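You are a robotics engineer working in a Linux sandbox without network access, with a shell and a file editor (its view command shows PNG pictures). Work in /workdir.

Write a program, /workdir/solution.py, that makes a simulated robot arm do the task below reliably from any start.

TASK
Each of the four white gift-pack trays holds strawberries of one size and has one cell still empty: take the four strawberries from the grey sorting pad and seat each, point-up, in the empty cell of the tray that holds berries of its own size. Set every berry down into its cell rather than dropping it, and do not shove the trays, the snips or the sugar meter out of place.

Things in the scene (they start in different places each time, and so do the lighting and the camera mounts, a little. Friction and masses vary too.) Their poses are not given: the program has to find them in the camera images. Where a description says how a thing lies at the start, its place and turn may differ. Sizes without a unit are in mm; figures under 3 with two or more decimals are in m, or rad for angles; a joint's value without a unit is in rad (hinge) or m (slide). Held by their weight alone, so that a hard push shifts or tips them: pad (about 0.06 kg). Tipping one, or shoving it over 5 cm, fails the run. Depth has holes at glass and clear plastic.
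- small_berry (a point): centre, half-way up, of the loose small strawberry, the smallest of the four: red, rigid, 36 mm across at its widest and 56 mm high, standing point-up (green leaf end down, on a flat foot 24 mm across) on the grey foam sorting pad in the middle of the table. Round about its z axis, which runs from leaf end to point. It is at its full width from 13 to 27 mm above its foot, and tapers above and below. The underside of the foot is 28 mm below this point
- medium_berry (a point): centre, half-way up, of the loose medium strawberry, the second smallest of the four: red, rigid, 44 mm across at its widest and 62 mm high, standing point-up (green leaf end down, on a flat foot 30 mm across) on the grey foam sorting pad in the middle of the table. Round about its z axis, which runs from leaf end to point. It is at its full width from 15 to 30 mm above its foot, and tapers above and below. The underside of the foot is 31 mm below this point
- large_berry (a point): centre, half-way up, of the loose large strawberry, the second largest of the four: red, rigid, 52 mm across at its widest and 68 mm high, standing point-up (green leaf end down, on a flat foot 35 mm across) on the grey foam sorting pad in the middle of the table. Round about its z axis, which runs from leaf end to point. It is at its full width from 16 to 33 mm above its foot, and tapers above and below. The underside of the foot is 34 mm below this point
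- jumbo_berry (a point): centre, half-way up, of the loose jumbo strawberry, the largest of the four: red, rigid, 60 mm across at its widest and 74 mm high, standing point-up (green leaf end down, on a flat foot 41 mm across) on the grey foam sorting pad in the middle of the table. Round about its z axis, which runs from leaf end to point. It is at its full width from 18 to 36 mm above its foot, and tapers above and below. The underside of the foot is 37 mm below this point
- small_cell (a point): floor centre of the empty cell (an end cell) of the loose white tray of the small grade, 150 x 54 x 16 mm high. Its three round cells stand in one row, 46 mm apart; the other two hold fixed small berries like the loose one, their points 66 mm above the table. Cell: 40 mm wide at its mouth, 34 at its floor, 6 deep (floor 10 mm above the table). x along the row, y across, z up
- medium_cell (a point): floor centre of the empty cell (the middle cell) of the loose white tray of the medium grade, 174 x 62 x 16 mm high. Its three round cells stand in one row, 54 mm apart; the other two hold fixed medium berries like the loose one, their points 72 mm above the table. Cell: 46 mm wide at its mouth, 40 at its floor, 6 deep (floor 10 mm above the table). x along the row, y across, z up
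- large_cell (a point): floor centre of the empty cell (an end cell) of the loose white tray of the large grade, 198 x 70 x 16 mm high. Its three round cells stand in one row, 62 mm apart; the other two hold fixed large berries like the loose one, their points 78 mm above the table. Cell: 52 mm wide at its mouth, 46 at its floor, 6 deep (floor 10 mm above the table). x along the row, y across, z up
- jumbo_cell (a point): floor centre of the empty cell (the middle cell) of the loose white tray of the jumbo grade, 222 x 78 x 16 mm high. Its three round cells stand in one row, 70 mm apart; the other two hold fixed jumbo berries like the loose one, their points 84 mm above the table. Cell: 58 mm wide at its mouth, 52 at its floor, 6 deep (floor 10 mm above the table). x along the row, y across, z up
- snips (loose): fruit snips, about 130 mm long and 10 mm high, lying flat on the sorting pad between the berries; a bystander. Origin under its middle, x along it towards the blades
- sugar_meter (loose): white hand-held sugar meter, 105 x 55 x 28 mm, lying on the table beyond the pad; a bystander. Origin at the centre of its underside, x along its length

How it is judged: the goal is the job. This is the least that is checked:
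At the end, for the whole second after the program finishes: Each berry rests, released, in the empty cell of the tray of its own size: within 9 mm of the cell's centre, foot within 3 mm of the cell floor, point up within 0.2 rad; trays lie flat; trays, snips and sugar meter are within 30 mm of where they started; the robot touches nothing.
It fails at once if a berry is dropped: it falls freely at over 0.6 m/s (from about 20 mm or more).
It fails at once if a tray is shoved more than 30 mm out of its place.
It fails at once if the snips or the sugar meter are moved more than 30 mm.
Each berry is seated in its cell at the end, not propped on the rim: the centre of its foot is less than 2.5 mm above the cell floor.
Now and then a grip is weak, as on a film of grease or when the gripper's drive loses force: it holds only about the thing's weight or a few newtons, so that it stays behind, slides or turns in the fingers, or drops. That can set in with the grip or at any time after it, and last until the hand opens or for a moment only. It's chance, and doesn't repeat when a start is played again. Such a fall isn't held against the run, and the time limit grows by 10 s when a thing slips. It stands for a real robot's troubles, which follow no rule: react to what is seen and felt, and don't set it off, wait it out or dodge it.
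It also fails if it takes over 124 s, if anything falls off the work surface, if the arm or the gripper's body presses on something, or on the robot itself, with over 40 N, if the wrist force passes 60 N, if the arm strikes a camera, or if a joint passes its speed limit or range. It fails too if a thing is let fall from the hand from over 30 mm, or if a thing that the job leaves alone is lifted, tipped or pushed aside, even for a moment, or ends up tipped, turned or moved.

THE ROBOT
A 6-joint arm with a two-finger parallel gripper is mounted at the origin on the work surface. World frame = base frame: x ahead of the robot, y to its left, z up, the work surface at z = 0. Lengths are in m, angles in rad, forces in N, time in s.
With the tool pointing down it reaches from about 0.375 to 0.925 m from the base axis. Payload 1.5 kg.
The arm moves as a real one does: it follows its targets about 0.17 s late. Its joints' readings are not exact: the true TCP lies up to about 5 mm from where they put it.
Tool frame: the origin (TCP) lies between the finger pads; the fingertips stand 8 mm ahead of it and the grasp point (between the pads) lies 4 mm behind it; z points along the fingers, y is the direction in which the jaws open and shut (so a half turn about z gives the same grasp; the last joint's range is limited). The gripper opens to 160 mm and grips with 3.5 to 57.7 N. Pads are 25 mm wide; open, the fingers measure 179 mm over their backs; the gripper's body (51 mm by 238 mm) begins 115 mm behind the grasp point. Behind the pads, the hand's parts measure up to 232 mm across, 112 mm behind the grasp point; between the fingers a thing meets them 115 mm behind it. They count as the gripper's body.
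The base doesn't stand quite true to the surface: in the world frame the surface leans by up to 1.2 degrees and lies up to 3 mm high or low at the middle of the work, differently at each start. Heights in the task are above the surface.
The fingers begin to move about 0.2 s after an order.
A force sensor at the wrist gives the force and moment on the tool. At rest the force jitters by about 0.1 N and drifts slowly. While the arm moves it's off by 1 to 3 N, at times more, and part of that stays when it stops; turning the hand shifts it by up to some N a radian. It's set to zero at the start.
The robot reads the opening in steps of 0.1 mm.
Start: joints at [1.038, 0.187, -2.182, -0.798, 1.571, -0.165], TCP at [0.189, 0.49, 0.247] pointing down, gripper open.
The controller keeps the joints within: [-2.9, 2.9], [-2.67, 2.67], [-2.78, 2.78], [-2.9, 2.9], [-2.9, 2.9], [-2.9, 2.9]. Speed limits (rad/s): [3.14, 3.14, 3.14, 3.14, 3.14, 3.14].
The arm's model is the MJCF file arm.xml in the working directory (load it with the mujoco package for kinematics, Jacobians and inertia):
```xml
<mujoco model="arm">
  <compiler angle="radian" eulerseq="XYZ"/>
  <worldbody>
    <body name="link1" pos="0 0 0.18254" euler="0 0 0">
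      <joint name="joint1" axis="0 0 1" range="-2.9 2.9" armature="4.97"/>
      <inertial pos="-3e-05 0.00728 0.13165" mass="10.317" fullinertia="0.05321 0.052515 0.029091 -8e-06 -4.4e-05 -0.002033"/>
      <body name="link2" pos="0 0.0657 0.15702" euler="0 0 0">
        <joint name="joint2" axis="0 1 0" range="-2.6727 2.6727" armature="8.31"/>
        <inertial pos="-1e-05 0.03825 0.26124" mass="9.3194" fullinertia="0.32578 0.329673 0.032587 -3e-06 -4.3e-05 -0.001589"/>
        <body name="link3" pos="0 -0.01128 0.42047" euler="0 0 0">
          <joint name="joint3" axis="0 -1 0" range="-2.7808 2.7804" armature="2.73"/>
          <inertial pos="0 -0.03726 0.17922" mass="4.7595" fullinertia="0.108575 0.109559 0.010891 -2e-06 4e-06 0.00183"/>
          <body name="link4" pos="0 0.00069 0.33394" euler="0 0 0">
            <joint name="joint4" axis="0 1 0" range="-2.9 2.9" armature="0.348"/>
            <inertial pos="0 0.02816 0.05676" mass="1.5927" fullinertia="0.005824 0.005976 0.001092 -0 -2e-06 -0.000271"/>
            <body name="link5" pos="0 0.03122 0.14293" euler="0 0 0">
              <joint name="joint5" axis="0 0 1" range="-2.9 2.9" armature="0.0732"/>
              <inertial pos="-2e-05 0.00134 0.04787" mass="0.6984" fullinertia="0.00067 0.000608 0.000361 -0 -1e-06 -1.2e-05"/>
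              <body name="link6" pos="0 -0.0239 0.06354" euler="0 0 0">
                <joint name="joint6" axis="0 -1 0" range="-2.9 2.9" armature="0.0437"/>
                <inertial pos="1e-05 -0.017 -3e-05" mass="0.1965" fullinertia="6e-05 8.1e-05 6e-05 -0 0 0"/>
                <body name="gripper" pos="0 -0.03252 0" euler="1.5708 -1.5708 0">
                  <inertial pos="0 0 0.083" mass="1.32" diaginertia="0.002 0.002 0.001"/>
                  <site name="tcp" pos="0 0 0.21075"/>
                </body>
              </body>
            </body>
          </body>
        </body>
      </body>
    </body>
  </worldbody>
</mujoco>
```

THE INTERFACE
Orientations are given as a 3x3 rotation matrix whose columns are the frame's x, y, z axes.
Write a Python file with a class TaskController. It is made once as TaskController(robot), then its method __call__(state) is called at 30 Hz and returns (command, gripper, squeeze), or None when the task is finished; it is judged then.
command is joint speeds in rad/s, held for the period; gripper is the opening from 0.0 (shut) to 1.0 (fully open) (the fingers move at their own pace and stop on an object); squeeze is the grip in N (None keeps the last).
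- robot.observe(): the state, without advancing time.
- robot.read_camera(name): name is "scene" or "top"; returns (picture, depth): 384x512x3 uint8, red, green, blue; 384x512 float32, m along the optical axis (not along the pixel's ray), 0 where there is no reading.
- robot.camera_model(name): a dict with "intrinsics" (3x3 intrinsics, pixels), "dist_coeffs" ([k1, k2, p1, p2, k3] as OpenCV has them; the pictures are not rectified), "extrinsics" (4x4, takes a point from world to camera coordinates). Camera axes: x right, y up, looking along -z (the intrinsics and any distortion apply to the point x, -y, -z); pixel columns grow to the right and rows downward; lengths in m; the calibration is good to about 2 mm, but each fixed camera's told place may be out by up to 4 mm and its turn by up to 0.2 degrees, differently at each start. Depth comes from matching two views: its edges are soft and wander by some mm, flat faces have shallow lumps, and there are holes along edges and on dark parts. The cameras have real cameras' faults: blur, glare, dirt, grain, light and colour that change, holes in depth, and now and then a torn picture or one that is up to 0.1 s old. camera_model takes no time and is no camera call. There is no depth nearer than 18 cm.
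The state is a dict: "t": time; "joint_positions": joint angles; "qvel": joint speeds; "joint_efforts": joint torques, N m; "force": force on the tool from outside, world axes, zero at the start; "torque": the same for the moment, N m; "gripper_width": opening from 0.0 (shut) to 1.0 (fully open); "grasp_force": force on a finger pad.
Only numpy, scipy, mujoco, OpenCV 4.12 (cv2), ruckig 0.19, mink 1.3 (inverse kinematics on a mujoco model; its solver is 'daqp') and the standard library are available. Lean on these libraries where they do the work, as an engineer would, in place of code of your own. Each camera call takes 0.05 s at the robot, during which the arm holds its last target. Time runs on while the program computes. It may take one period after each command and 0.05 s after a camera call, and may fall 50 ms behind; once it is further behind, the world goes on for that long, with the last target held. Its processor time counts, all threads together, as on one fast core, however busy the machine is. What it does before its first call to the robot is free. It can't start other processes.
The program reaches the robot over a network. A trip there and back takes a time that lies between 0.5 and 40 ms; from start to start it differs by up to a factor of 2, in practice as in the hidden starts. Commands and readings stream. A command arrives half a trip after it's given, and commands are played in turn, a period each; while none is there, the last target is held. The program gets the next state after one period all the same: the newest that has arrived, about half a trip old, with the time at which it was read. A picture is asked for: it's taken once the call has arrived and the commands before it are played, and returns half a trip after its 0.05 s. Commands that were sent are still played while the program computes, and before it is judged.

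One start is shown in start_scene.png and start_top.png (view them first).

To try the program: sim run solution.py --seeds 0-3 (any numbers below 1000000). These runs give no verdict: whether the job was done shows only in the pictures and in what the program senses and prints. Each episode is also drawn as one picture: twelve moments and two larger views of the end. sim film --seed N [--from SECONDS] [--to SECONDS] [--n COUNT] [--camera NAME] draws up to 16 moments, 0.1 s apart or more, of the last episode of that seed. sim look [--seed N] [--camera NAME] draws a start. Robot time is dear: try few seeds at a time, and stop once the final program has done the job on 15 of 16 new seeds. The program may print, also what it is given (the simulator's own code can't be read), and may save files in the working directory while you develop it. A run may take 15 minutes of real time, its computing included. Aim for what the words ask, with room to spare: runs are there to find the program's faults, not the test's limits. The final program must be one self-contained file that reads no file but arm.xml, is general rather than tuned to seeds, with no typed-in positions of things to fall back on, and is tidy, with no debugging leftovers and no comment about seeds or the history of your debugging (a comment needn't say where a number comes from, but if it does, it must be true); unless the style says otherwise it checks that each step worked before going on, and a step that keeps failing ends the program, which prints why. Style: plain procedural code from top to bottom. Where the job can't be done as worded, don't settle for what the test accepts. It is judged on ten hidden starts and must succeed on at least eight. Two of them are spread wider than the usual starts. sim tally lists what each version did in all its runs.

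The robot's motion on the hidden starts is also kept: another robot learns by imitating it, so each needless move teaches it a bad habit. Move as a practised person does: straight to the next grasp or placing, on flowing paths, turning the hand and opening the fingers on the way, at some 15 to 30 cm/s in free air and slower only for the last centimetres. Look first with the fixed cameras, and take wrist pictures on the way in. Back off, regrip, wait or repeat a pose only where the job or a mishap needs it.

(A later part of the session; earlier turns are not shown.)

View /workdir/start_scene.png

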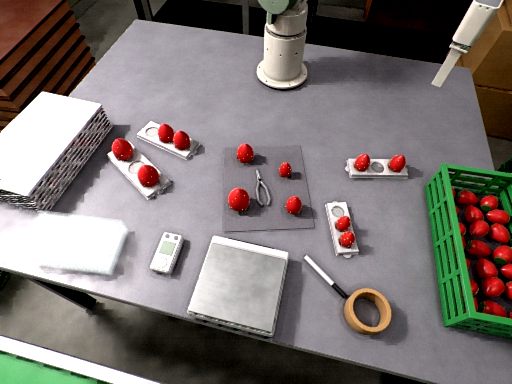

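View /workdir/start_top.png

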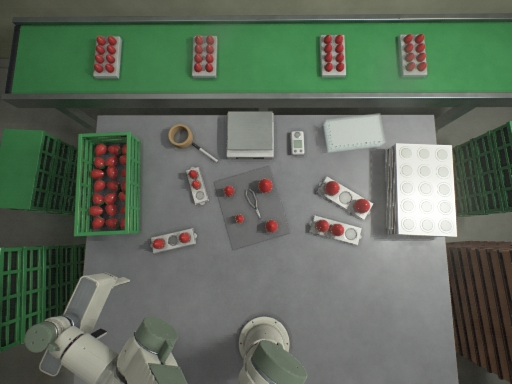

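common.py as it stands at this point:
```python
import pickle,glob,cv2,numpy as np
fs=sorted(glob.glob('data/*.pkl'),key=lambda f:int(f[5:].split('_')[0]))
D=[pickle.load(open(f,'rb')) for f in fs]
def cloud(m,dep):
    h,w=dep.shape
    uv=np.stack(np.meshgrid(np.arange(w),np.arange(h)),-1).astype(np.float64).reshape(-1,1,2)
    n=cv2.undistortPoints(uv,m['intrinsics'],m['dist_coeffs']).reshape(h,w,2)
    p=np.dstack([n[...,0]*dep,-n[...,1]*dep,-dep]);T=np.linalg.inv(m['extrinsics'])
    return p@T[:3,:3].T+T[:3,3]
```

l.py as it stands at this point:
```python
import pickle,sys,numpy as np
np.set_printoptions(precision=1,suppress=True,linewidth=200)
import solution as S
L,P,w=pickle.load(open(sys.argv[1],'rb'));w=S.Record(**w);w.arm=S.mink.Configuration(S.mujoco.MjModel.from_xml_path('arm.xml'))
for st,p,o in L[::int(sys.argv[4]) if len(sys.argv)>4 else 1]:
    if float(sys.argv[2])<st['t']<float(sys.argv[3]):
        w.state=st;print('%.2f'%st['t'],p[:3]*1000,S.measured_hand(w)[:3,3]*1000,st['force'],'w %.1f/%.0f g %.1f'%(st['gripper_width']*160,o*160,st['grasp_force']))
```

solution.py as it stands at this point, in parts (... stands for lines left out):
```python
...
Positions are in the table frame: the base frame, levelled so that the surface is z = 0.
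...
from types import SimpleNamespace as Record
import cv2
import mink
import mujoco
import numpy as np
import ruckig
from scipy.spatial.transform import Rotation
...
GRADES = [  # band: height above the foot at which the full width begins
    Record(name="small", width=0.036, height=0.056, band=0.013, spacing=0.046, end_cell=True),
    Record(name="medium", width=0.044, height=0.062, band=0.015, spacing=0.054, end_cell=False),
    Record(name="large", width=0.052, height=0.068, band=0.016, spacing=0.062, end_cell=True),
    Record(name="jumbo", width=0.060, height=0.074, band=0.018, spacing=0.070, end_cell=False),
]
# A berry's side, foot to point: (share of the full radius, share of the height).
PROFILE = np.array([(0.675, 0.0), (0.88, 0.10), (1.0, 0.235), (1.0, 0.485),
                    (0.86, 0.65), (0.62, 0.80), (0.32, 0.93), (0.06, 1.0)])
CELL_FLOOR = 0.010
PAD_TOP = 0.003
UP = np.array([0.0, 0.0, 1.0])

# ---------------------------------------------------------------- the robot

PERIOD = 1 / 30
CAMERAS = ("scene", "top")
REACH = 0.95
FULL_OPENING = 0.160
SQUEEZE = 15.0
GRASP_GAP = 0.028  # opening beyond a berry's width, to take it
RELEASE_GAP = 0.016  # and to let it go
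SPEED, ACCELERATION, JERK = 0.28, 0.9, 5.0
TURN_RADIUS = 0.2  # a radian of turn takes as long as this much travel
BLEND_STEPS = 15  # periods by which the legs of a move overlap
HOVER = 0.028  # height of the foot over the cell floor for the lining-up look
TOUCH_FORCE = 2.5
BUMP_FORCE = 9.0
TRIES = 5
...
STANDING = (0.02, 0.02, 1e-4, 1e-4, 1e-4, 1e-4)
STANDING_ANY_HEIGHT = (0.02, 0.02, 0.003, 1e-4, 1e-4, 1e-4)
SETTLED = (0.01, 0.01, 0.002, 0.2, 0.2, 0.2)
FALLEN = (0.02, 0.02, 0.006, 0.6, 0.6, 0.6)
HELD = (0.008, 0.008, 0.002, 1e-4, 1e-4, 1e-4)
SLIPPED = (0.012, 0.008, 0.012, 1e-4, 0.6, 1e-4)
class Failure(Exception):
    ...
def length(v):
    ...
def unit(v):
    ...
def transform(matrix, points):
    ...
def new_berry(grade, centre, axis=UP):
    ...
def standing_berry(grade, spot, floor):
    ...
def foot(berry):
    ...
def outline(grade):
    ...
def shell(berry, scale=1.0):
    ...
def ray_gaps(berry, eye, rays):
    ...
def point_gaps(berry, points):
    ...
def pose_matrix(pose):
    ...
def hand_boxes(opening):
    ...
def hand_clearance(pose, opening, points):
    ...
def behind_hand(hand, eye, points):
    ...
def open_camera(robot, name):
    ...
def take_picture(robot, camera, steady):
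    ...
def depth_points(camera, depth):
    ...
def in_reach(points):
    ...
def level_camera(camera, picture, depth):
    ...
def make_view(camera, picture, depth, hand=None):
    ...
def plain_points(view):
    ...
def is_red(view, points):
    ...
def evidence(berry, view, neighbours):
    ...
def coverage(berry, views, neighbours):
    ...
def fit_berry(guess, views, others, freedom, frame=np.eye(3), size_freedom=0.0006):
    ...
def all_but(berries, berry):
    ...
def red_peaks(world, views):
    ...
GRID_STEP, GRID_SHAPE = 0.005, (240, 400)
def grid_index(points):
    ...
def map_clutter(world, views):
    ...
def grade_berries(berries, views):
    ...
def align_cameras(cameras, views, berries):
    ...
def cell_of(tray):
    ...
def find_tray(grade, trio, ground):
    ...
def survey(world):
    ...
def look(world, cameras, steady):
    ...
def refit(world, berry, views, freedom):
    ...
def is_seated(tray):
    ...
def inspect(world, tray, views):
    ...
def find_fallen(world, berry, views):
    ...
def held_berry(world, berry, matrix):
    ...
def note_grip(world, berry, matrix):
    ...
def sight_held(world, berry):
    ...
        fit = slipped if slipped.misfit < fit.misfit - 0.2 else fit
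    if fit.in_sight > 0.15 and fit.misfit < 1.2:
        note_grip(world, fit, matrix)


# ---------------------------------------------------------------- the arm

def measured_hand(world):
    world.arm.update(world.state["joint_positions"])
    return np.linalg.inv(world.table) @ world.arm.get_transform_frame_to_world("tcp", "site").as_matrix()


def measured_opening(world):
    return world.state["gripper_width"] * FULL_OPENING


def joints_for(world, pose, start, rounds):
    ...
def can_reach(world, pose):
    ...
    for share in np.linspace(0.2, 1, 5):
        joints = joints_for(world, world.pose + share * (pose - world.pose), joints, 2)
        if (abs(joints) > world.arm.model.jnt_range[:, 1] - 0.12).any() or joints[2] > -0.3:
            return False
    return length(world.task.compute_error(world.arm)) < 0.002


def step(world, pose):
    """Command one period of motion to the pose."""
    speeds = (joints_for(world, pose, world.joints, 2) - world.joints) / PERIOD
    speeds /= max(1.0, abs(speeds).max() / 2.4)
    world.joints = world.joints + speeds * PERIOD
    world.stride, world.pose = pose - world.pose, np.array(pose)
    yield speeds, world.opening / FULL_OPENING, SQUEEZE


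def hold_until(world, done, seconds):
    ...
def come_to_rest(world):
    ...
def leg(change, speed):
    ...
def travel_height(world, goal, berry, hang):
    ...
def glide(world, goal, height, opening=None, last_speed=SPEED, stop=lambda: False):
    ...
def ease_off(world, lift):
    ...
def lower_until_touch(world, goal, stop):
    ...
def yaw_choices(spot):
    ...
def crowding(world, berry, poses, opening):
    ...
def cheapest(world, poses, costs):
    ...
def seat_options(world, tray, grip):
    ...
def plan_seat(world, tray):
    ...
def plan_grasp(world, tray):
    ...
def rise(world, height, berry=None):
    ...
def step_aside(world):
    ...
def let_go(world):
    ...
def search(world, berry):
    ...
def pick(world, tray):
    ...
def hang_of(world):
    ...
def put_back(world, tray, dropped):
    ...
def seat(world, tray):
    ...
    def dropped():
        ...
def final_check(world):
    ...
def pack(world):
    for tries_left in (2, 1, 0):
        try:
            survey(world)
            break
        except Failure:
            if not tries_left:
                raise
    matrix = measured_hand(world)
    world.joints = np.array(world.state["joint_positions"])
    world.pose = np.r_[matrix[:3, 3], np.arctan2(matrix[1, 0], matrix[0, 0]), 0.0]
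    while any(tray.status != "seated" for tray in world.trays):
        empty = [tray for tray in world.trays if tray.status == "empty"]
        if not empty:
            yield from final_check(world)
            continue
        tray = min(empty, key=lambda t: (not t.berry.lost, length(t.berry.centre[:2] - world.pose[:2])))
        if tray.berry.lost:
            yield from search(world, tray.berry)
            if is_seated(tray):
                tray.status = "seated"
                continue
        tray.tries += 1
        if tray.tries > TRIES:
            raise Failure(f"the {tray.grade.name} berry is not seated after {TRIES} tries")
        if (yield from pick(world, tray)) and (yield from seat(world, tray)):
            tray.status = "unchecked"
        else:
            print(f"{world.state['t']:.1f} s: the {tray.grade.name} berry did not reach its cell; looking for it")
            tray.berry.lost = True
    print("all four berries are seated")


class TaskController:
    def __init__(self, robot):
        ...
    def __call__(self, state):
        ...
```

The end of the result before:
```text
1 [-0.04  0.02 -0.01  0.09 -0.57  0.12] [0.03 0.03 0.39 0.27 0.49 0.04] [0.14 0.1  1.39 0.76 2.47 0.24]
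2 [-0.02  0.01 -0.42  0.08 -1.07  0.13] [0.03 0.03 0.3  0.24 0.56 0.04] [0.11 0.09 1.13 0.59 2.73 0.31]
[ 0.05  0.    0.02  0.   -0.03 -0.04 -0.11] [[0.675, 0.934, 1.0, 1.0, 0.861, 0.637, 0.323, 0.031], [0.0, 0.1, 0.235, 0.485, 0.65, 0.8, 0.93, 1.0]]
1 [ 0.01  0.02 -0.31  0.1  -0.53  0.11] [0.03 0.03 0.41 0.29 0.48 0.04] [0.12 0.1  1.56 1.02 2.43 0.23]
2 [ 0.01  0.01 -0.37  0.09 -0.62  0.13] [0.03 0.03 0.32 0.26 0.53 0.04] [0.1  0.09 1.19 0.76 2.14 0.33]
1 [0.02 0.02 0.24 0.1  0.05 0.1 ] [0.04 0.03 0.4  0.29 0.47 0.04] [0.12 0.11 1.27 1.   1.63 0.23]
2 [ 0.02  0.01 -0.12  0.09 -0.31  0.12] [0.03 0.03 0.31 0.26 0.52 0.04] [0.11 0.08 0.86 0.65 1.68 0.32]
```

```bash
cd /workdir; cat > l3.py <<'E'
import pickle,sys,glob,numpy as np
np.set_printoptions(precision=1,suppress=True,linewidth=200)
N=[1.038, 0.187, -2.182, -0.798, 1.571, -0.165]
for fn in sorted(glob.glob('runs/*.pkl')):
  L,P,w=pickle.load(open(fn,'rb'))
  for p in P[:2]: print('pic',p[3]['t'],(p[3]['joint_positions']-N)*1000)
  for st,p,o in L[:10]: print(round(st['t'],3),(st['joint_positions']-N)*1000,st['qvel']*1000,st['joint_efforts'])
from common import D
for d in D: print((d['state']['joint_positions']-N)*1000)
E
python l3.py
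```

```text
pic 0.1667 [-0.4  0.  -7.5  6.1 -0.3 -0.2]
pic 0.3333 [-0.4 -0.1 -7.5  6.1 -0.3 -0.2]
0.0 [-0.4  0.1 -7.5  6.1 -0.3 -0.2] [-0.6  0.6 -0.8  1.1  0.   0.1] [  0.6 -35.3  19.3  -5.    0.   -0. ]
0.917 [-0.4 -0.1 -7.6  6.1 -0.3 -0.2] [-0.6 -0.1 -0.5 -0.1  0.6 -0. ] [  0.7 -34.8  19.3  -4.9   0.    0. ]
0.95 [-0.3 -0.1 -7.7  5.6 -0.4 -0.2] [  2.7   3.6 -21.6 -85.1 -22.    8. ] [  7.2 -35.8  12.1  -8.3  -0.2   0.2]
0.983 [ 0.1  0.1 -9.8 -2.1 -3.2  1.2] [  23.8    0.2 -100.7 -336.7 -124.7   47.2] [  7.  -36.6  12.   -7.4  -0.1   0.1]
1.017 [  1.2  -0.3 -14.  -14.4  -6.6   2.6] [  45.5  -18.3 -141.4 -376.5  -75.6   38.5] [  5.  -36.5  15.6  -5.5  -0.    0.1]
1.05 [  2.8  -0.9 -18.9 -25.8  -8.5   3.8] [  46.2  -17.9 -142.5 -294.7  -40.3   32.9] [  2.  -34.6  17.8  -4.9  -0.1   0.2]
1.083 [  3.9  -1.4 -23.4 -34.1  -9.8   4.8] [  15.4  -11.1 -127.5 -209.   -47.5   25.8] [ -0.6 -33.9  18.4  -5.2  -0.3   0.2]
1.117 [  3.9  -1.8 -27.4 -40.2 -11.6   5.6] [ -15.6  -12.8 -113.1 -164.9  -57.3   23.5] [ -5.  -35.1  18.1  -5.7  -0.2   0.1]
1.15 [  3.2  -2.3 -31.  -45.5 -13.1   6.2] [ -29.2  -21.5 -108.3 -161.2  -20.9   15.4] [ -8.1 -36.7  16.9  -6.1  -0.1   0.2]
1.183 [  1.6  -3.2 -34.8 -51.1 -13.1   6.6] [ -69.   -35.7 -125.8 -173.5    5.    11.5] [-10.1 -37.3  15.1  -6.1  -0.3   0.1]
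pic 0.1833 [-0.2 -0.   0.5  6.1 -0.1 -0.2]
pic 0.3583 [-0.2 -0.   0.5  6.1 -0.2 -0.2]
0.0 [-0.2  0.   0.4  6.1 -0.2 -0.2] [-0.  -0.2  0.7 -0.3  0.4 -0.6] [  0.1 -34.9  21.3  -5.   -0.   -0. ]
0.9 [-0.2 -0.   0.5  6.1 -0.1 -0.2] [ 0.   0.4  0.1  0.6 -0.1 -0.9] [  0.1 -34.9  21.3  -5.    0.   -0. ]
0.933 [-0.2  0.   0.4  5.8 -0.1 -0.2] [ -0.1   1.1 -15.5 -56.9   1.6  -0.1] [ -1.8 -36.8  12.9  -7.8   0.1  -0. ]
0.967 [-0.3  0.  -1.3 -0.3  0.1 -0.3] [  -4.7   -8.5  -86.7 -275.3   21.4   -6.8] [ -3.7 -37.5  12.   -7.2   0.2  -0.2]
1.0 [ -0.5  -0.7  -5.2 -10.6   0.8  -0.7] [  -5.3  -28.4 -137.  -315.4   17.5  -16.8] [ -3.7 -36.4  14.9  -5.5   0.2  -0.1]
1.033 [ -0.7  -1.6 -10.  -19.9   1.5  -1.4] [ -10.3  -24.8 -147.8 -244.    24.   -24.5] [ -4.6 -34.   17.1  -4.9   0.1  -0.2]
1.067 [ -1.3  -2.3 -14.8 -26.8   2.2  -2.5] [ -27.6  -15.  -139.8 -166.8   18.1  -37.6] [ -6.  -33.3  18.1  -5.2   0.1  -0.2]
1.1 [ -2.6  -2.8 -19.3 -31.6   2.6  -4. ] [ -49.2  -17.1 -129.7 -129.7    6.8  -58. ] [ -7.1 -34.7  18.1  -5.8   0.1  -0.2]
1.133 [ -4.6  -3.4 -23.4 -35.9   2.9  -6.4] [ -75.   -23.8 -121.7 -132.3   11.1  -87.9] [ -8.1 -36.2  17.5  -6.1   0.1  -0.2]
1.167 [ -7.7  -4.4 -27.6 -40.6   3.4  -9.9] [-110.1  -33.1 -128.9 -149.5   11.1 -124.6] [ -9.4 -36.8  16.1  -6.1   0.   -0.2]
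[-0.2  5.6  0.5  6.1 -0.1 -0.3]
[-0.4  0.1 -7.5  6.1 -0.3 -0.2]
[-0.1  0.1 -7.7  6.1 -0.1 -0.2]
[-0.2  0.   0.4  6.1 -0.2 -0.2]
[-0.   0.   0.4  6.1 -0.  -0.2]
[-0.1  0.  -7.7  6.1 -0.1 -0.2]
[-0.1  0.1 -7.7  6.1 -0.1 -0.2]
[-0.2  0.   0.4  6.1 -0.1 -0.2]
[-0.3  0.1 -7.5  6.  -0.2 -0.2]
[-0.2  0.   0.4  6.1 -0.2 -0.2]
[-0.   0.  -7.7  6.1 -0.1 -0.2]
[-0.1  0.1  0.4  6.2 -0.  -0.2]
```

```bash
cd /workdir; cat > l4.py <<'E'
import pickle,sys,glob,numpy as np,cv2
np.set_printoptions(precision=1,suppress=True,linewidth=200)
import solution as S
N=[1.038, 0.187, -2.182, -0.798, 1.571, -0.165];ims=[]
for fn in sorted(glob.glob('runs/*.pkl'))[int(sys.argv[1]):]:
  L,P,w=pickle.load(open(fn,'rb'));w=S.Record(**w);w.arm=S.mink.Configuration(S.mujoco.MjModel.from_xml_path('arm.xml'));cam=w.cameras[0];E=[]
  for t,n,(im,dep),st in P[2:]:
    if n!='scene':continue
    w.state=st;M=S.measured_hand(w);Q=S.depth_points(cam,dep)
    n=S.unit(np.cross(cv2.Sobel(Q,-1,0,1,ksize=5),cv2.Sobel(Q,-1,1,0,ksize=5)));ok=dep>0;l=(Q[ok]-M[:3,3])@M[:3,:3];n=n[ok]@M[:3,:3]
    s=np.sign((cam.pose[:3,3]-M[:3,3])@M[:3,:3])
    side=l[(abs(n[:,0])>.9)&(abs(l[:,1])<.1)&(abs(l[:,2]+.15)<.02)&(abs(l[:,0]*s[0]-.0255)<.012),0]
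    top=l[(abs(n[:,2])>.9)&(abs(l[:,0])<.018)&(abs(l[:,1])>.055)&(abs(l[:,1])<.105)&(abs(l[:,2]+.207)<.012),2]
    if len(side)>300:E.append([np.median(side)*s[0]-.0255,-np.median(top)-.207])
  print(fn,(L[0][0]['joint_positions']-N)[1:4]*1000,np.median(E,0)*1000,np.std(E,0)*1000)
E
python l4.py 0
```

```text
runs/1799215487_12204.pkl [ 0.1 -7.5  6.1] [-1.2 -0.2] [0.8 1. ]
runs/1799215496_12202.pkl [0.  0.4 6.1] [0.3 2.7] [0.9 1.5]
```

```bash
cd /workdir; python - <<'E'
s=open('solution.py').read()
s=s.replace("""(0.88, 0.10)""","(0.92, 0.10)").replace("(0.62, 0.80), (0.32, 0.93), (0.06, 1.0)","(0.635, 0.80), (0.32, 0.93), (0.04, 1.0)")
s=s.replace('''REACH = 0.95
''','''START_JOINTS = np.array([1.038, 0.187, -2.182, -0.798, 1.571, -0.165])
REACH = 0.95
''')
s=s.replace('''def measured_hand(world):
    world.arm.update(world.state["joint_positions"])
    return np.linalg.inv(world.table) @ world.arm.get_transform_frame_to_world("tcp", "site").as_matrix()
''','''def hand_at(world, joints):
    world.arm.update(joints)
    return np.linalg.inv(world.table) @ world.arm.get_transform_frame_to_world("tcp", "site").as_matrix()


def measured_hand(world):
    return hand_at(world, world.state["joint_positions"])
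''')
s=s.replace('''def step(world, pose):
    """Command one period of motion to the pose."""
    speeds = (joints_for(world, pose, world.joints, 2) - world.joints) / PERIOD
''','''def take_over_arm(world):
    """Start from the joint targets that the servos hold, which the readings miss by some mrad."""
    read = np.array(world.state["joint_positions"])
    world.joints = START_JOINTS.copy() if abs(read - START_JOINTS).max() < 0.02 else read
    matrix = hand_at(world, world.joints)
    world.pose = np.r_[matrix[:3, 3], np.arctan2(matrix[1, 0], matrix[0, 0]), 0.0]
    world.off_square = world.joints - joints_for(world, world.pose, world.joints, 3)


def step(world, pose):
    """Command one period of motion to the pose."""
    world.off_square *= 0.93  # the hand squares up to the leaning table as it sets off
    speeds = (joints_for(world, pose, world.joints, 2) + world.off_square - world.joints) / PERIOD
''')
s=s.replace('''    matrix = measured_hand(world)
    world.joints = np.array(world.state["joint_positions"])
    world.pose = np.r_[matrix[:3, 3], np.arctan2(matrix[1, 0], matrix[0, 0]), 0.0]
    while''','''    take_over_arm(world)
    while''')
open('solution.py','w').write(s)
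E
cat solution.py dbg_tail.py > dbg.py; sim run dbg.py --seeds 20-25; python l4.py 2
```

```text
seed 20: ran (2.17 s, 0.52 s of it while the program computed)
  peaks (forces smoothed over 0.04 s; joint_speed as a share of its limit): {'wrist_N': 0.12, 'joint_speed': 0.0}
  printed:
    stopped: the medium berry is out of reach
    force drops [] /workdir/runs/1799215630_15045.pkl
seed 21: ran (35.48 s, 0.68 s of it while the program computed)
  peaks (forces smoothed over 0.04 s; joint_speed as a share of its limit): {'wrist_N': 11.22, 'joint_speed': 0.53}
  printed:
    0.0 grasp large [468.8  95.7  28. ] [97.5  0. ] clear 21
    3.9  seat [ 437.9 -421.9   36.2] [93.6  0. ] clear 10 w 51.2
    4.9 s: the large berry did not reach its cell; looking for it
    6.2  fallen True (array([466.5,  95.5,  37.4]), array([ 3.5, -0.4, 99.9]), np.float64(0.08), np.float64(1.0))
    6.2 grasp large [466.3  95.5  28.4] [97.5  0. ] clear 21
    8.0  seat [ 437.7 -421.5   36.1] [93.6  0.5] clear 10 w 50.9
    11.2  sight large n 1 d [-1.6  2.9 -1.2] mis 0.17 vis 0.59 grip [ 3.  -1.4 -6.7] tilt -0.01 w 50.9
    12.2  touch True 0.4
    12.5 grasp medium [446.3 -54.4  26.7] [87.6  0. ] clear 93
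    15.1  inspect large seated foot [-1.4 -2.6 -0.7] tilt 0.02 mis 0.10 vis 1.00 tray [ 2.2 -0.4]
    15.4  seat [ 660.5 -268.1   35.5] [89.7 -0.3] clear 11 w 43.2
    17.8  sight medium n 1 d [-1.5  0.5 -0.9] mis 0.19 vis 0.58 grip [ 1.3 -1.5 -4.6] tilt 0.01 w 43.1
    18.9  touch True -0.4
    19.2 grasp jumbo [629.  -33.9  28.5] [-11.6   0. ] clear 17
    21.7  inspect medium seated foot [ 1.3 -2.5 -1.3] tilt 0.04 mis 0.08 vis 1.00 tray [ 1.2 -0.2]
    22.0  seat [450.8 334.8  38.8] [10.9 -9. ] clear 14 w 59.6
    24.9  sight jumbo n 1 d [0.7 1.8 1. ] mis 0.17 vis 0.84 grip [ 1.  -1.6 -9.2] tilt 0.16 w 59.5
    26.1  touch True -1.6
    26.4 grasp small [599.2  88.6  25.3] [8.4 0. ] clear 15
    28.8  inspect jumbo seated foot [ 1.  -0.2 -1.1] tilt 0.01 mis 0.11 vis 0.91 tray [0.5 0.2]
    29.1  seat [632.2 337.   33.2] [-57.8   1.6] clear 8 w 34.9
    31.2  sight small n 1 d [ 0.3 -0.7 -0.5] mis 0.14 vis 0.60 grip [ 0.   0.1 -4.4] tilt -0.03 w 34.8
    32.3  touch True -1.1
    34.1  inspect small seated foot [-0.2  2.7 -1.3] tilt 0.02 mis 0.11 vis 1.00 tray [0.8 0. ]
    all four berries are seated
    force drops [4.1] /workdir/runs/1799215705_15044.pkl
seed 22: ran (35.35 s, 0.84 s of it while the program computed)
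  peaks (forces smoothed over 0.04 s; joint_speed as a share of its limit): {'wrist_N': 16.36, 'joint_speed': 0.3}
  printed:
    0.0 grasp jumbo [508.7 136.6  30. ] [66.6  0. ] clear 20
    3.9  seat [ 583.  -242.1   38.4] [63.4 -0.1] clear 14 w 58.9
    6.7  sight jumbo n 1 d [-4.1  3.8 -4.3] mis 0.26 vis 0.88 grip [ 1.4 -5.4 -4.4] tilt 0.00 w 58.7
    7.6  touch True 2.4
    7.8 grasp small [631.8  -6.7  25. ] [59.6  0. ] clear 13
    10.0  inspect jumbo seated foot [-1.2 -3.  -1.8] tilt 0.04 mis 0.14 vis 0.98 tray [ 1.2 -0. ]
    10.3  seat [517.6 330.5  33.4] [24. -0.] clear 10 w 34.8
    12.9  sight small n 1 d [-1.9 -0.3  0.1] mis 0.08 vis 0.32 grip [-2.  -0.5 -4.7] tilt 0.00 w 34.8
    14.1  touch True -1.4
    14.3 grasp medium [670.2 118.7  27. ] [35.8  0. ] clear 12
    16.4  inspect small seated foot [ 1.6  2.4 -1.2] tilt 0.05 mis 0.12 vis 1.00 tray [ 1.2 -1.1]
    16.8  seat [ 398.5 -303.1   35.3] [74.4 -0.1] clear 12 w 43.2
    17.8 s: the medium berry did not reach its cell; looking for it
    19.0  fallen True (array([669.4, 119.9,  34.2]), array([ 3.4, -3.5, 99.9]), np.float64(0.11), np.float64(1.0))
    19.0 grasp medium [669.3 120.   27.2] [53.1  0. ] clear 12
    20.8  seat [ 398.6 -303.1   35.5] [74.4  0.4] clear 12 w 43.2
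    24.0  sight medium n 1 d [-5.4  6.   0.7] mis 0.14 vis 0.66 grip [ 3.7 -6.8 -6.2] tilt -0.01 w 43.2
    25.1  touch True -0.8
    25.4 grasp large [551.5  11.9  28. ] [78.6  0. ] clear 21
    27.9  inspect medium seated foot [ 1.1  2.3 -0. ] tilt 0.05 mis 0.10 vis 1.00 tray [ 1.4 -1.5]
    28.2  seat [382.7 383.7  36.2] [122.4   0. ] clear 11 w 51.2
    31.0  sight large n 1 d [-3.6 -1.7  0.3] mis 0.19 vis 0.66 grip [ 0.8 -4.  -8.1] tilt -0.00 w 51.2
    32.2  touch True -1.2
    34.0  inspect large seated foot [-1.4  1.6 -1.3] tilt 0.02 mis 0.10 vis 1.00 tray [1.5 0.6]
    all four berries are seated
    force drops [17.0] /workdir/runs/1799215729_15046.pkl
seed 23: ran (30.04 s, 0.32 s of it while the program computed)
  peaks (forces smoothed over 0.04 s; joint_speed as a share of its limit): {'wrist_N': 14.01, 'joint_speed': 0.28}
  printed:
    0.0 grasp small [509.   97.4  25. ] [-6.4  0. ] clear 22
    3.8  seat [391.4 447.4  33.3] [-19.8  -0.2] clear 9 w 34.9
    6.4  sight small n 1 d [ 1.4 -3.9  0.1] mis 0.13 vis 0.82 grip [ 0.9  3.2 -4.8] tilt 0.00 w 34.8
    7.5  touch True -0.3
    7.8 grasp large [657.1  86.5  28. ] [-61.3   0. ] clear 20
    10.7  inspect small seated foot [2.  0.7 0. ] tilt 0.03 mis 0.07 vis 0.87 tray [0.4 0.1]
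    11.0  seat [540.5 239.8  36.3] [-27.6  -0.1] clear 13 w 51.5
    13.1  sight large n 1 d [-4.4 -3.3  0.3] mis 0.09 vis 0.88 grip [-2.7  4.9 -8.1] tilt 0.00 w 51.5
    14.2  touch True -1.0
    14.5 grasp jumbo [469.5  -5.   30. ] [-9.2  0. ] clear 22
    16.7  inspect large seated foot [-0.4  0.3 -0.4] tilt 0.03 mis 0.10 vis 0.96 tray [1.1 0. ]
    17.0  seat [ 626.4 -263.1   38.5] [ 2.9 -0.2] clear 12 w 59.4
    19.5  sight jumbo n 1 d [-1.2 -1.3 -1.2] mis 0.11 vis 0.72 grip [-2.9  1.2 -7.3] tilt 0.00 w 59.4
    20.6  touch True -0.9
    20.9 grasp medium [647.9 -69.5  27. ] [-6.1  0. ] clear 47
    22.9  inspect jumbo seated foot [ 1.6 -2.3 -0.6] tilt 0.06 mis 0.11 vis 1.00 tray [ 0.7 -0.2]
    23.2  seat [ 438.3 -319.9   35.6] [-10.4  -0.1] clear 8 w 43.5
    25.8  sight medium n 1 d [-0.9 -1.3  1.1] mis 0.09 vis 0.47 grip [-1.7  1.4 -6.5] tilt 0.00 w 43.5
    26.9  touch True -0.6
    28.7  inspect medium seated foot [ 0.9 -0.8  0.2] tilt 0.02 mis 0.09 vis 1.00 tray [-0.1  0.1]
    all four berries are seated
    force drops [] /workdir/runs/1799215678_15043.pkl
seed 24: ran (40.03 s, 1.32 s of it while the program computed)
  peaks (forces smoothed over 0.04 s; joint_speed as a share of its limit): {'wrist_N': 11.7, 'joint_speed': 0.77}
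  printed:
    0.0 grasp large [473.7 102.7  28. ] [38.  0.] clear 22
    4.0  seat [509.5 425.   36.3] [14.1 -0.2] clear 12 w 51.3
    6.5  sight large n 1 d [-4.   3.  -0.6] mis 0.13 vis 0.60 grip [-4.4 -3.9 -7.1] tilt 0.00 w 51.3
    7.7  touch True -0.2
    7.9 grasp jumbo [624.4 103.5  30. ] [9.4 0. ] clear 20
    10.4  inspect large seated foot [-1.   0.4 -0.7] tilt 0.03 mis 0.15 vis 1.00 tray [1.9 1. ]
    10.8  seat [527.1 275.8  38.3] [10.5 -0.1] clear 13 w 59.4
    12.9  sight jumbo n 1 d [-1.2  3.1  1. ] mis 0.14 vis 0.87 grip [-1.5 -3.3 -9.6] tilt 0.00 w 59.4
    14.0  touch True -0.3
    14.2 grasp medium [555.6 -51.6  27. ] [54.9  0. ] clear 17
    16.7  inspect jumbo seated foot [-0.7  0.8 -0.7] tilt 0.06 mis 0.11 vis 0.95 tray [1.2 0.6]
    17.1  seat [ 471.6 -250.6   35.4] [49.4 -0. ] clear 11 w 43.3
    19.2  sight medium n 1 d [-5.9  5.3  0.7] mis 0.20 vis 0.81 grip [ 0.2 -7.9 -6.3] tilt 0.00 w 43.3
    20.3  touch True -0.6
    20.6 grasp small [637.7 -49.6  25. ] [64.3  0. ] clear 17
    22.8  inspect medium seated foot [ 0.4 -2.  -0.5] tilt 0.03 mis 0.14 vis 0.90 tray [1.2 0.2]
    23.1  seat [ 527.  -436.9   33.2] [-13.9  -0. ] clear 7 w 34.9
    26.0  sight small n 1 d [-4.6  2.9  0. ] mis 0.12 vis 0.07 grip [ 0.   0.  -4.8] tilt 0.00 w 34.8
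    26.7  touch True 4.7
    28.4  inspect small doubtful foot [ 3.4 -7.1  2.2] tilt 0.45 mis 1.17 vis 1.00 tray [ 0.3 -0.1]
    28.8  fallen True (array([ 538.3, -440.8,   29. ]), array([ 90.4, -41.4,  10.6]), np.float64(0.2), np.float64(1.0))
    29.4  fallen True (array([ 538.7, -440.4,   29.6]), array([ 90.6, -40.5,  12. ]), np.float64(0.19), np.float64(1.0))
    29.4 grasp small [ 537.2 -439.8   34.7] [-22.1  41.6] clear 1
    32.8  seat [ 522.8 -432.4   38.2] [-39.6 -41.7] clear 9 w 35.1
    35.4  sight small n 1 d [-5.6  8.7 -0.3] mis 0.10 vis 0.29 grip [-2.9 -3.1 -1.9] tilt 0.73 w 34.9
    36.4  touch True -0.3
    38.7  inspect small seated foot [ 0.9 -0.4 -0.2] tilt 0.06 mis 0.11 vis 1.00 tray [-3.8 -1.5]
    all four berries are seated
    force drops [] /workdir/runs/1799215718_16397.pkl
seed 25: ran (31.97 s, 0.75 s of it while the program computed)
  peaks (forces smoothed over 0.04 s; joint_speed as a share of its limit): {'wrist_N': 11.69, 'joint_speed': 0.4}
  printed:
    0.0 grasp small [528.1 -61.8  25. ] [-23.9   0. ] clear 19
    4.8  seat [ 560.6 -359.7   33.3] [-7.  -0.2] clear 8 w 34.9
    7.2  sight small n 1 d [-1.2 -1.8 -0. ] mis 0.08 vis 0.20 grip [-2.7  1.9 -4.7] tilt 0.00 w 34.8
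    8.3  touch True -0.3
    8.5 grasp jumbo [ 486.9 -162.9   30. ] [-1.3  0. ] clear 40
    10.6  inspect small seated foot [ 0.4 -1.3  0.2] tilt 0.03 mis 0.11 vis 1.00 tray [1.7 5.5]
    10.9  seat [534.2 166.4  38.5] [ 0.2 -0.2] clear 15 w 59.2
    13.5  sight jumbo n 1 d [ 0.1 -3.5 -0.4] mis 0.13 vis 0.95 grip [-1.2  3.5 -8.1] tilt 0.00 w 59.2
    14.6  touch True -1.0
    14.9 grasp large [664.4 -33.6  28. ] [31.5  0. ] clear 17
    17.0  inspect jumbo seated foot [-0.  -0.8 -1. ] tilt 0.04 mis 0.08 vis 0.97 tray [1.8 0.6]
    17.4  seat [ 460.1 -420.6   36.3] [ 9.1 -0.1] clear 12 w 51.3
    20.3  sight large n 1 d [-0.1 -1.7  0.9] mis 0.13 vis 0.74 grip [-0.9  1.7 -8.6] tilt 0.00 w 51.3
    21.4  touch True -0.6
    21.7 grasp medium [ 649.6 -143.7   27. ] [-46.9   0. ] clear 19
    24.2  inspect large seated foot [1.8 0.3 0.1] tilt 0.03 mis 0.14 vis 1.00 tray [0. 0.]
    24.5  seat [476.4 335.1  35.3] [-50.8  -0.1] clear 12 w 43.2
    27.7  sight medium n 1 d [-3.3 -4.9  0.5] mis 0.15 vis 0.70 grip [ 1.1  5.7 -6.2] tilt 0.00 w 43.2
    28.8  touch True -0.9
    30.7  inspect medium seated foot [ 0.3 -1.9 -0.1] tilt 0.07 mis 0.10 vis 1.00 tray [3.3 2.3]
    all four berries are seated
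    force drops [] /workdir/runs/1799215739_18468.pkl
seed 21 drawn, picture: /workdir/pics/film_21_21.png
seed 22 drawn, picture: /workdir/pics/film_21_22.png
seed 23 drawn, picture: /workdir/pics/film_21_23.png
seed 24 drawn, picture: /workdir/pics/film_21_24.png
seed 25 drawn, picture: /workdir/pics/film_21_25.png
6 run
Traceback (most recent call last):
  File "/workdir/l4.py", line 15, in <module>
    print(fn,(L[0][0]['joint_positions']-N)[1:4]*1000,np.median(E,0)*1000,np.std(E,0)*1000)
              ~^^^
IndexError: list index out of range
```

```bash
cd /workdir; sim film --seed 24 --from 26 --to 38 --n 16; python l.py runs/1799215718_16397.pkl 31.3 33.2 2; echo; python l.py runs/1799215729_15046.pkl 3.6 5.2 2; echo;  python l.py runs/1799215705_15044.pkl 3.8 6.4 2
cat > l5.py <<'E'
import pickle,sys,numpy as np
np.set_printoptions(precision=2,suppress=True,linewidth=200)
import solution as S
L,P,w=pickle.load(open('runs/1799215630_15045.pkl','rb'));w=S.Record(**w);w.arm=S.mink.Configuration(S.mujoco.MjModel.from_xml_path('arm.xml'));w.task=S.mink.FrameTask('tcp','site',1.,1.)
print([t.berry.centre for t in w.trays],w.pose)
p=np.r_[w.trays[1].berry.centre,.5,0];j=w.joints
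for s in np.linspace(0,1,6): j=S.joints_for(w,w.pose+s*(p-w.pose),j,3);print(j)
E
python l5.py
```

```text
picture: /workdir/pics/part_0_24.png
31.36 [ 537.2 -439.8   85.4] [ 537.  -440.1   97.7] [ 3.4  1.9 -0.1] w 64.0/64 g 0.0
31.43 [ 537.2 -439.8   81.4] [ 537.  -439.9   93.4] [ 2.9  1.3 -0.2] w 64.0/64 g 0.0
31.49 [ 537.2 -439.8   77.5] [ 537.  -440.    89.3] [3.2 1.7 0.2] w 64.0/64 g 0.0
31.56 [ 537.2 -439.8   73.5] [ 537.1 -440.1   85.4] [3.6 1.8 0. ] w 64.0/64 g 0.0
31.62 [ 537.2 -439.8   69.6] [ 537.2 -440.1   81.4] [ 2.8  1.8 -0.1] w 64.0/64 g 0.0
31.69 [ 537.2 -439.8   65.6] [ 537.2 -440.1   77.5] [3.2 1.7 0.2] w 64.0/64 g 0.0
31.76 [ 537.2 -439.8   61.7] [ 537.1 -440.1   73.5] [ 3.5  1.8 -0.3] w 64.0/64 g 0.0
31.82 [ 537.2 -439.8   57.7] [ 537.1 -440.1   69.5] [ 3.4  1.2 -0.4] w 64.0/64 g 0.0
31.89 [ 537.2 -439.8   53.8] [ 537.2 -440.1   65.6] [ 3.5  1.9 -0. ] w 64.0/64 g 0.0
31.96 [ 537.2 -439.8   49.8] [ 537.1 -440.1   61.6] [ 3.6  2.1 -0.2] w 64.0/64 g 0.0
32.02 [ 537.2 -439.8   45.9] [ 537.1 -440.1   57.6] [ 3.5  1.4 -0.2] w 64.0/64 g 0.0
32.09 [ 537.2 -439.8   41.9] [ 537.2 -440.2   53.7] [ 3.3  1.6 -0.3] w 64.0/64 g 0.0
32.16 [ 537.2 -439.8   38.1] [ 537.1 -440.2   49.7] [3.1 0.9 0.2] w 64.0/64 g 0.0
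32.23 [ 537.2 -439.8   35.5] [ 537.1 -440.1   45.8] [3.4 1.6 0.2] w 64.0/64 g 0.0
32.29 [ 537.2 -439.8   34.7] [ 537.1 -440.1   41.9] [3.7 1.  0. ] w 64.0/64 g 0.0
32.36 [ 537.2 -439.8   34.7] [ 536.9 -439.9   38.4] [ 3.5  1.5 -0.2] w 64.0/0 g 0.0
32.42 [ 537.2 -439.8   34.7] [ 537.  -439.9   36.3] [2.9 4.3 7.3] w 64.0/0 g 4.3
32.49 [ 537.2 -439.8   34.7] [ 537.4 -440.1   36.4] [1.8 4.1 4.6] w 64.0/0 g 2.2
32.56 [ 537.2 -439.8   34.7] [ 537.4 -440.1   36.3] [0.2 4.1 4.9] w 63.9/0 g 2.2
32.62 [ 537.2 -439.8   34.7] [ 537.2 -441.7   36.2] [ 2.  -1.3  3.3] w 58.4/0 g 1.8
32.69 [ 537.2 -439.8   34.7] [ 537.2 -442.3   36.1] [ 2.  -1.4  2.8] w 46.8/0 g 1.3
32.76 [ 537.2 -439.8   34.7] [ 537.6 -441.7   35.9] [ 1.8 -1.3  4. ] w 35.1/0 g 15.2
32.83 [ 537.2 -439.8   35.4] [ 537.7 -441.6   35.9] [ 2.4 -0.7  4.9] w 34.9/0 g 16.2
32.89 [ 537.2 -439.8   38.2] [ 537.9 -441.4   35.9] [ 2.3 -0.3  4.5] w 34.9/0 g 16.2
32.96 [ 537.2 -439.8   44.2] [ 537.8 -441.4   35.9] [ 2.2 -1.7  5.4] w 35.1/0 g 15.7
33.02 [ 537.2 -439.8   53.9] [ 537.5 -441.1   36.2] [ 4.9 -2.   2.8] w 34.9/0 g 15.5
33.09 [ 537.2 -439.8   67.2] [ 536.2 -437.9   37.7] [ 3.9  2.6 -1.6] w 34.9/0 g 15.0
33.16 [ 537.2 -439.8   82.8] [ 534.8 -435.7   42.7] [ 3.7  2.8 -2.4] w 34.9/0 g 15.0

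3.63 [508.7 136.6  30. ] [509.5 135.6  30.9] [-0.   0.  -0.1] w 88.1/0 g 0.0
3.70 [508.7 136.6  30. ] [510.2 135.7  31.3] [-0.   0.2 -0.1] w 88.1/0 g 0.0
3.77 [508.7 136.6  30. ] [510.6 135.8  31.6] [ 0.   0.2 -0. ] w 82.4/0 g 0.0
3.83 [508.7 136.6  30. ] [510.6 135.9  31.6] [-0.3 -0.   0. ] w 70.8/0 g 0.0
3.90 [508.7 136.6  30. ] [510.6 136.   31.4] [0.1 0.8 0.4] w 58.9/0 g 14.9
3.97 [508.7 136.6  30.8] [510.6 136.   31.4] [-0.3 -0.4  2.7] w 58.9/0 g 15.0
4.03 [508.7 136.6  33.6] [510.6 136.1  31.4] [ 0.2 -0.9  3.1] w 58.9/0 g 15.0
4.10 [508.7 136.6  39.7] [510.3 136.3  31.3] [ 1.  -0.4  1.8] w 58.9/0 g 15.0
4.17 [508.7 136.6  49.7] [508.8 136.3  31.4] [ 0.2 -0.2 -1.1] w 58.9/0 g 15.0
4.23 [508.7 136.6  62.7] [506.7 136.2  33.6] [-1.1 -0.2 -2.8] w 58.8/0 g 15.0
4.30 [508.7 136.6  77.4] [506.6 136.2  40.5] [-0.7  0.2 -2.3] w 58.8/0 g 15.0
4.37 [508.8 135.9  92.5] [507.2 136.3  50.8] [ 0.1 -0.7 -1.8] w 58.7/0 g 15.0
4.43 [509.4 133.  106.5] [507.4 136.3  63.6] [-0.8  0.3 -2.4] w 58.7/0 g 15.0
4.50 [510.6 126.8 118.2] [507.7 136.2  78. ] [-0.6  0.7 -1. ] w 58.7/0 g 15.0
4.57 [512.6 116.9 126.2] [507.5 135.7  92.3] [-0.6  1.3 -0.6] w 58.7/0 g 15.0
4.63 [515.2 103.2 130.6] [508.7 132.4 106.1] [0.  1.8 0.6] w 58.7/0 g 15.0
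4.70 [518.5  86.7 132.2] [510.6 125.9 117.6] [0.2 0.9 0.2] w 58.7/0 g 15.0
4.77 [522.   68.9 132.4] [512.9 115.9 125.6] [-1.   1.9  0.5] w 58.7/0 g 15.0
4.83 [525.5  50.9 132.4] [515.4 102.5 130.1] [-0.6  1.8  1.5] w 58.7/0 g 15.0
4.90 [529.   32.9 132.4] [518.   86.7 131.9] [-0.3  1.5 -0.4] w 58.7/0 g 15.0
4.97 [532.6  14.9 132.4] [520.9  69.6 132.2] [ 0.3  1.7 -1.2] w 58.7/0 g 15.0
5.03 [536.1  -3.1 132.4] [524.   51.9 132.3] [ 0.3  0.5 -1.6] w 58.7/0 g 15.0
5.10 [539.7 -21.2 132.4] [527.8  34.1 132.9] [ 0.3 -0.3 -0.8] w 58.7/0 g 15.0
5.17 [543.2 -39.2 132.4] [531.4  16.1 132.9] [-1.1  0.1 -1.8] w 58.7/0 g 15.0

3.83 [468.8  95.7  28. ] [470.5  95.2  29.3] [-1.   0.5  0.2] w 56.3/0 g 0.0
3.90 [468.8  95.7  28.2] [470.4  95.2  29.2] [-0.8  0.6  1.5] w 51.2/0 g 15.0
3.97 [468.8  95.7  29.9] [470.4  95.2  29.2] [-0.8  0.5  2.9] w 51.2/0 g 15.0
4.03 [468.8  95.7  34.5] [470.3  95.2  29.1] [-0.1  0.4  1.3] w 51.1/0 g 14.8
4.10 [468.8  95.7  42.8] [469.3  95.2  28.8] [-0.2 -0.1 -0.5] w 51.2/0 g 4.0
4.17 [468.8  95.7  54.7] [467.8  95.2  30.3] [-0.5  0.  -1.4] w 51.1/0 g 3.6
4.23 [468.8  95.7  68.7] [467.3  95.3  35.4] [ 0.   0.6 -1.4] w 50.9/0 g 3.6
4.30 [468.8  94.9  83.4] [467.3  95.3  44.1] [-0.8 -0.2 -0.2] w 49.6/0 g 2.9
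4.37 [468.6  92.   97.5] [467.8  95.3  56. ] [-1.2  0.7  3.2] w 40.6/0 g 4.2
4.43 [468.3  86.9 109.1] [468.3  95.1  69.9] [-1.  -0.3  4.9] w 21.7/0 g 3.9
4.50 [468.1  83.4 117.2] [467.7  94.5  83.8] [1.  0.1 0.3] w 5.5/0 g 0.0
4.57 [468.   81.5 121.7] [467.7  91.4  97.2] [-1.2  0.8  0.9] w 1.4/0 g 0.0
4.63 [467.9  81.1 122.6] [468.1  87.9 108.7] [-0.3  1.7  0.5] w 0.4/0 g 0.0
4.70 [467.9  81.1 122.6] [468.1  85.  116.8] [-1.2  0.7  0.5] w 0.4/0 g 0.0
4.77 [467.9  81.1 122.6] [468.   83.3 121.2] [-0.3 -0.1  1.6] w 0.4/0 g 0.0
4.83 [467.9  81.1 122.6] [467.5  82.4 122.2] [-0.3  0.1  0.5] w 0.4/0 g 0.0
4.90 [467.9  81.1 122.6] [466.9  81.9 121.8] [-0.6  0.9 -0. ] w 0.4/0 g 0.0
4.97 [467.9  81.1 122.8] [466.8  81.5 121.5] [-0.5  0.7 -0.1] w 0.4/0 g 0.0
5.03 [467.9  81.1 124.4] [467.1  81.4 121.6] [-0.3  0.7  0.3] w 0.4/0 g 0.0
5.10 [467.9  81.1 128.5] [467.1  81.2 121.6] [-0.2  0.8  0. ] w 0.4/0 g 0.0
5.17 [467.9  81.1 135.5] [466.8  81.1 122.1] [-0.6  0.7 -0.6] w 0.4/0 g 0.0
5.23 [467.9  81.1 144.1] [466.5  81.  124.2] [-1.1  0.1 -1.5] w 0.4/0 g 0.0
5.30 [467.9  81.1 153. ] [466.6  80.9 129. ] [-0.4  0.1 -1.6] w 0.4/0 g 0.0
5.37 [467.9  81.1 160.9] [467.   80.9 136.1] [-0.4  1.1  0.4] w 0.4/0 g 0.0
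5.43 [467.9  81.1 166.6] [467.4  80.9 144.5] [-0.7  1.6  1.2] w 0.4/0 g 0.0
5.50 [467.9  81.1 169.3] [467.9  80.9 153.2] [-1.2  1.4  0.2] w 0.4/0 g 0.0
5.57 [467.9  81.1 170. ] [468.6  80.9 161. ] [-1.1  1.3  0.8] w 0.4/0 g 0.0
5.63 [467.9  81.1 170. ] [468.9  80.8 166.5] [-0.3  0.8  0.9] w 0.4/0 g 0.0
5.70 [467.9  81.1 170. ] [468.8  80.8 169.2] [-0.6  0.7  0.8] w 0.4/0 g 0.0
5.77 [467.9  81.1 170. ] [468.2  80.7 169.6] [-0.1  0.4  0.1] w 0.4/0 g 0.0
5.83 [467.9  81.1 170. ] [467.6  80.8 169.2] [-0.2  0.3  0.1] w 0.4/80 g 0.0
[array([ 0.6 , -0.1 ,  0.03]), array([ 0.43, -0.04,  0.03]), array([0.61, 0.05, 0.04]), array([ 0.53, -0.13,  0.04])] [0.19 0.49 0.26 1.2  0.  ]
[ 1.05  0.19 -2.17 -0.79  1.55 -0.16]
[ 0.84  0.15 -2.44 -1.01  1.55 -0.22]
[ 0.57  0.22 -2.65 -1.3   1.55 -0.35]
[ 0.26  0.45 -2.78 -1.66  1.55 -0.52]
[-0.04  0.71 -2.77 -1.92  1.56 -0.69]
[-0.29  0.86 -2.62 -1.92  1.56 -0.79]
```

View /workdir/pics/part_0_24.png

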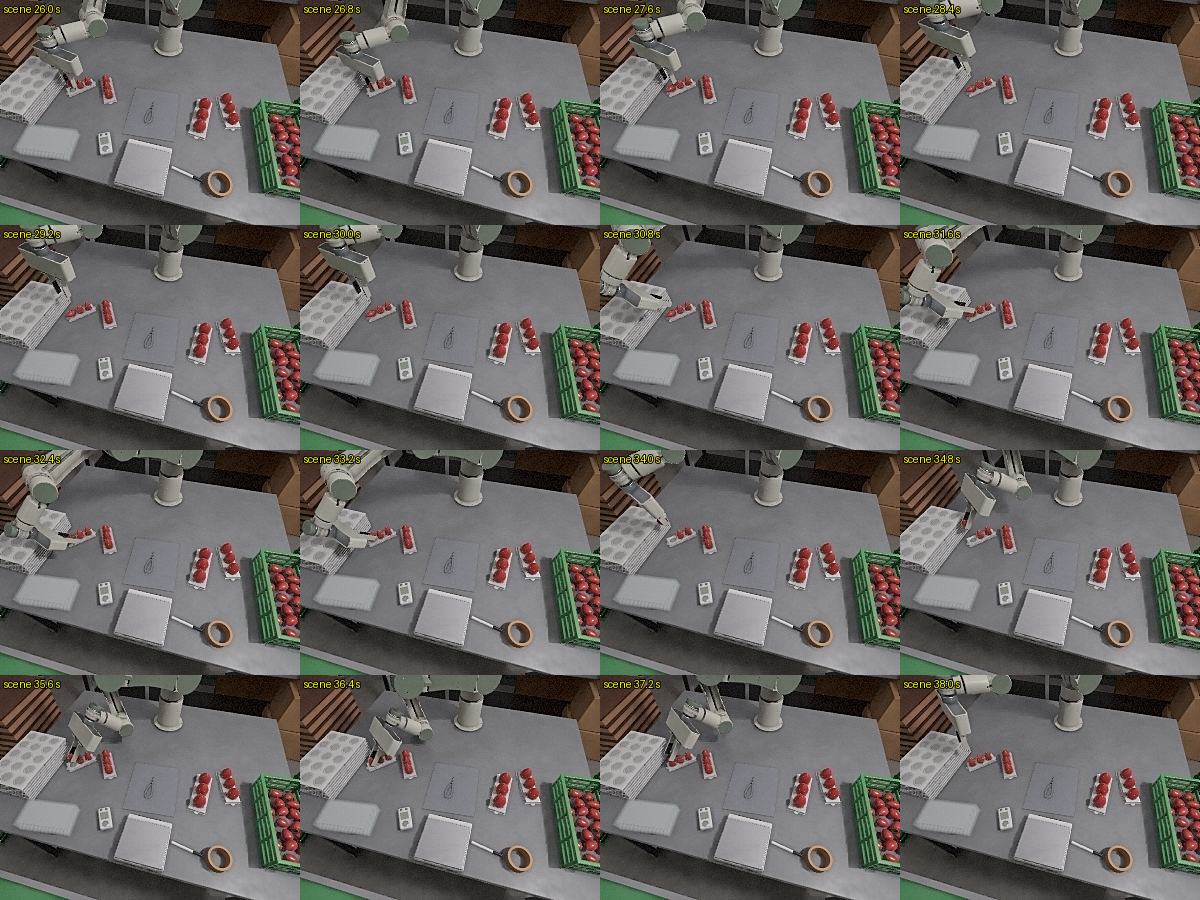

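```bash
cd /workdir; python l4.py 3; cat > l6.py <<'E'
import pickle,sys,numpy as np,cv2
np.set_printoptions(precision=2,suppress=True,linewidth=200)
import solution as S
ims=[]
for fn,ks in (('runs/1799215729_15046.pkl',[2]),('runs/1799215496_12202.pkl',[2]),('runs/1799215718_16397.pkl',[8]),('runs/1799215739_18468.pkl',[2])):
  L,P,w=pickle.load(open(fn,'rb'));w=S.Record(**w);w.arm=S.mink.Configuration(S.mujoco.MjModel.from_xml_path('arm.xml'))
  for k in ks:
    t,n,(im,dep),st=P[k];w.state=st;M=S.measured_hand(w);c=w.cameras[0]
    u=cv2.projectPoints(S.transform(np.linalg.inv(c.pose),M[:3,3][None])*(1,-1,-1),np.zeros(3),np.zeros(3),c.model['intrinsics'],c.model['dist_coeffs'])[0][0,0]
    ims.append(cv2.resize(cv2.getRectSubPix(im,(60,60),tuple(u.round()))[:,:,::-1],(480,480),interpolation=cv2.INTER_CUBIC))
    b=min(w.berries,key=lambda b:S.length((b.centre-M[:3,3])[:2]));V=[S.make_view(c,im,dep,S.Record(matrix=M,opening=S.measured_opening(w)))]
    f=S.fit_berry(S.new_berry(b.grade,M[:3,3]+[0,0,.005]),V,S.all_but(w.berries,b),S.FALLEN);print(t,(f.centre-M[:3,3])@M[:3,:3]*1000,f.axis@M[:3,:3],f.misfit)
cv2.imwrite('pics/z.png',np.hstack(ims))
E
python l6.py
```

View /workdir/pics/z.png

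```text
runs/1799215678_15043.pkl [0.  0.4 6.1] [-4.4  2.1] [1.6 1. ]
runs/1799215705_15044.pkl [0.  0.4 6.2] [-0.6  2.9] [1.6 1.3]
runs/1799215718_16397.pkl [0.  0.4 6.1] [-4.7 -0.3] [2.1 1.8]
runs/1799215729_15046.pkl [0.  0.4 6.1] [-2.5  1.8] [2.2 0.7]
runs/1799215739_18468.pkl [0.  0.4 6.2] [-5.  -4.3] [2.3 0.9]
6.6333 [-0.14 -6.07 -1.21] [ 0.03  0.04 -1.  ] 0.13918480970136388
6.7 [ 2.11 -3.57 -5.16] [ 0.07 -0.01 -1.  ] 0.24892722988220223
25.9583 [-6.63 -0.92 -5.01] [-0.1   0.01 -1.  ] 0.07703028836927112
7.0917 [-3.1   2.49 -4.8 ] [-0.03  0.04 -1.  ] 0.07290319663151339
```

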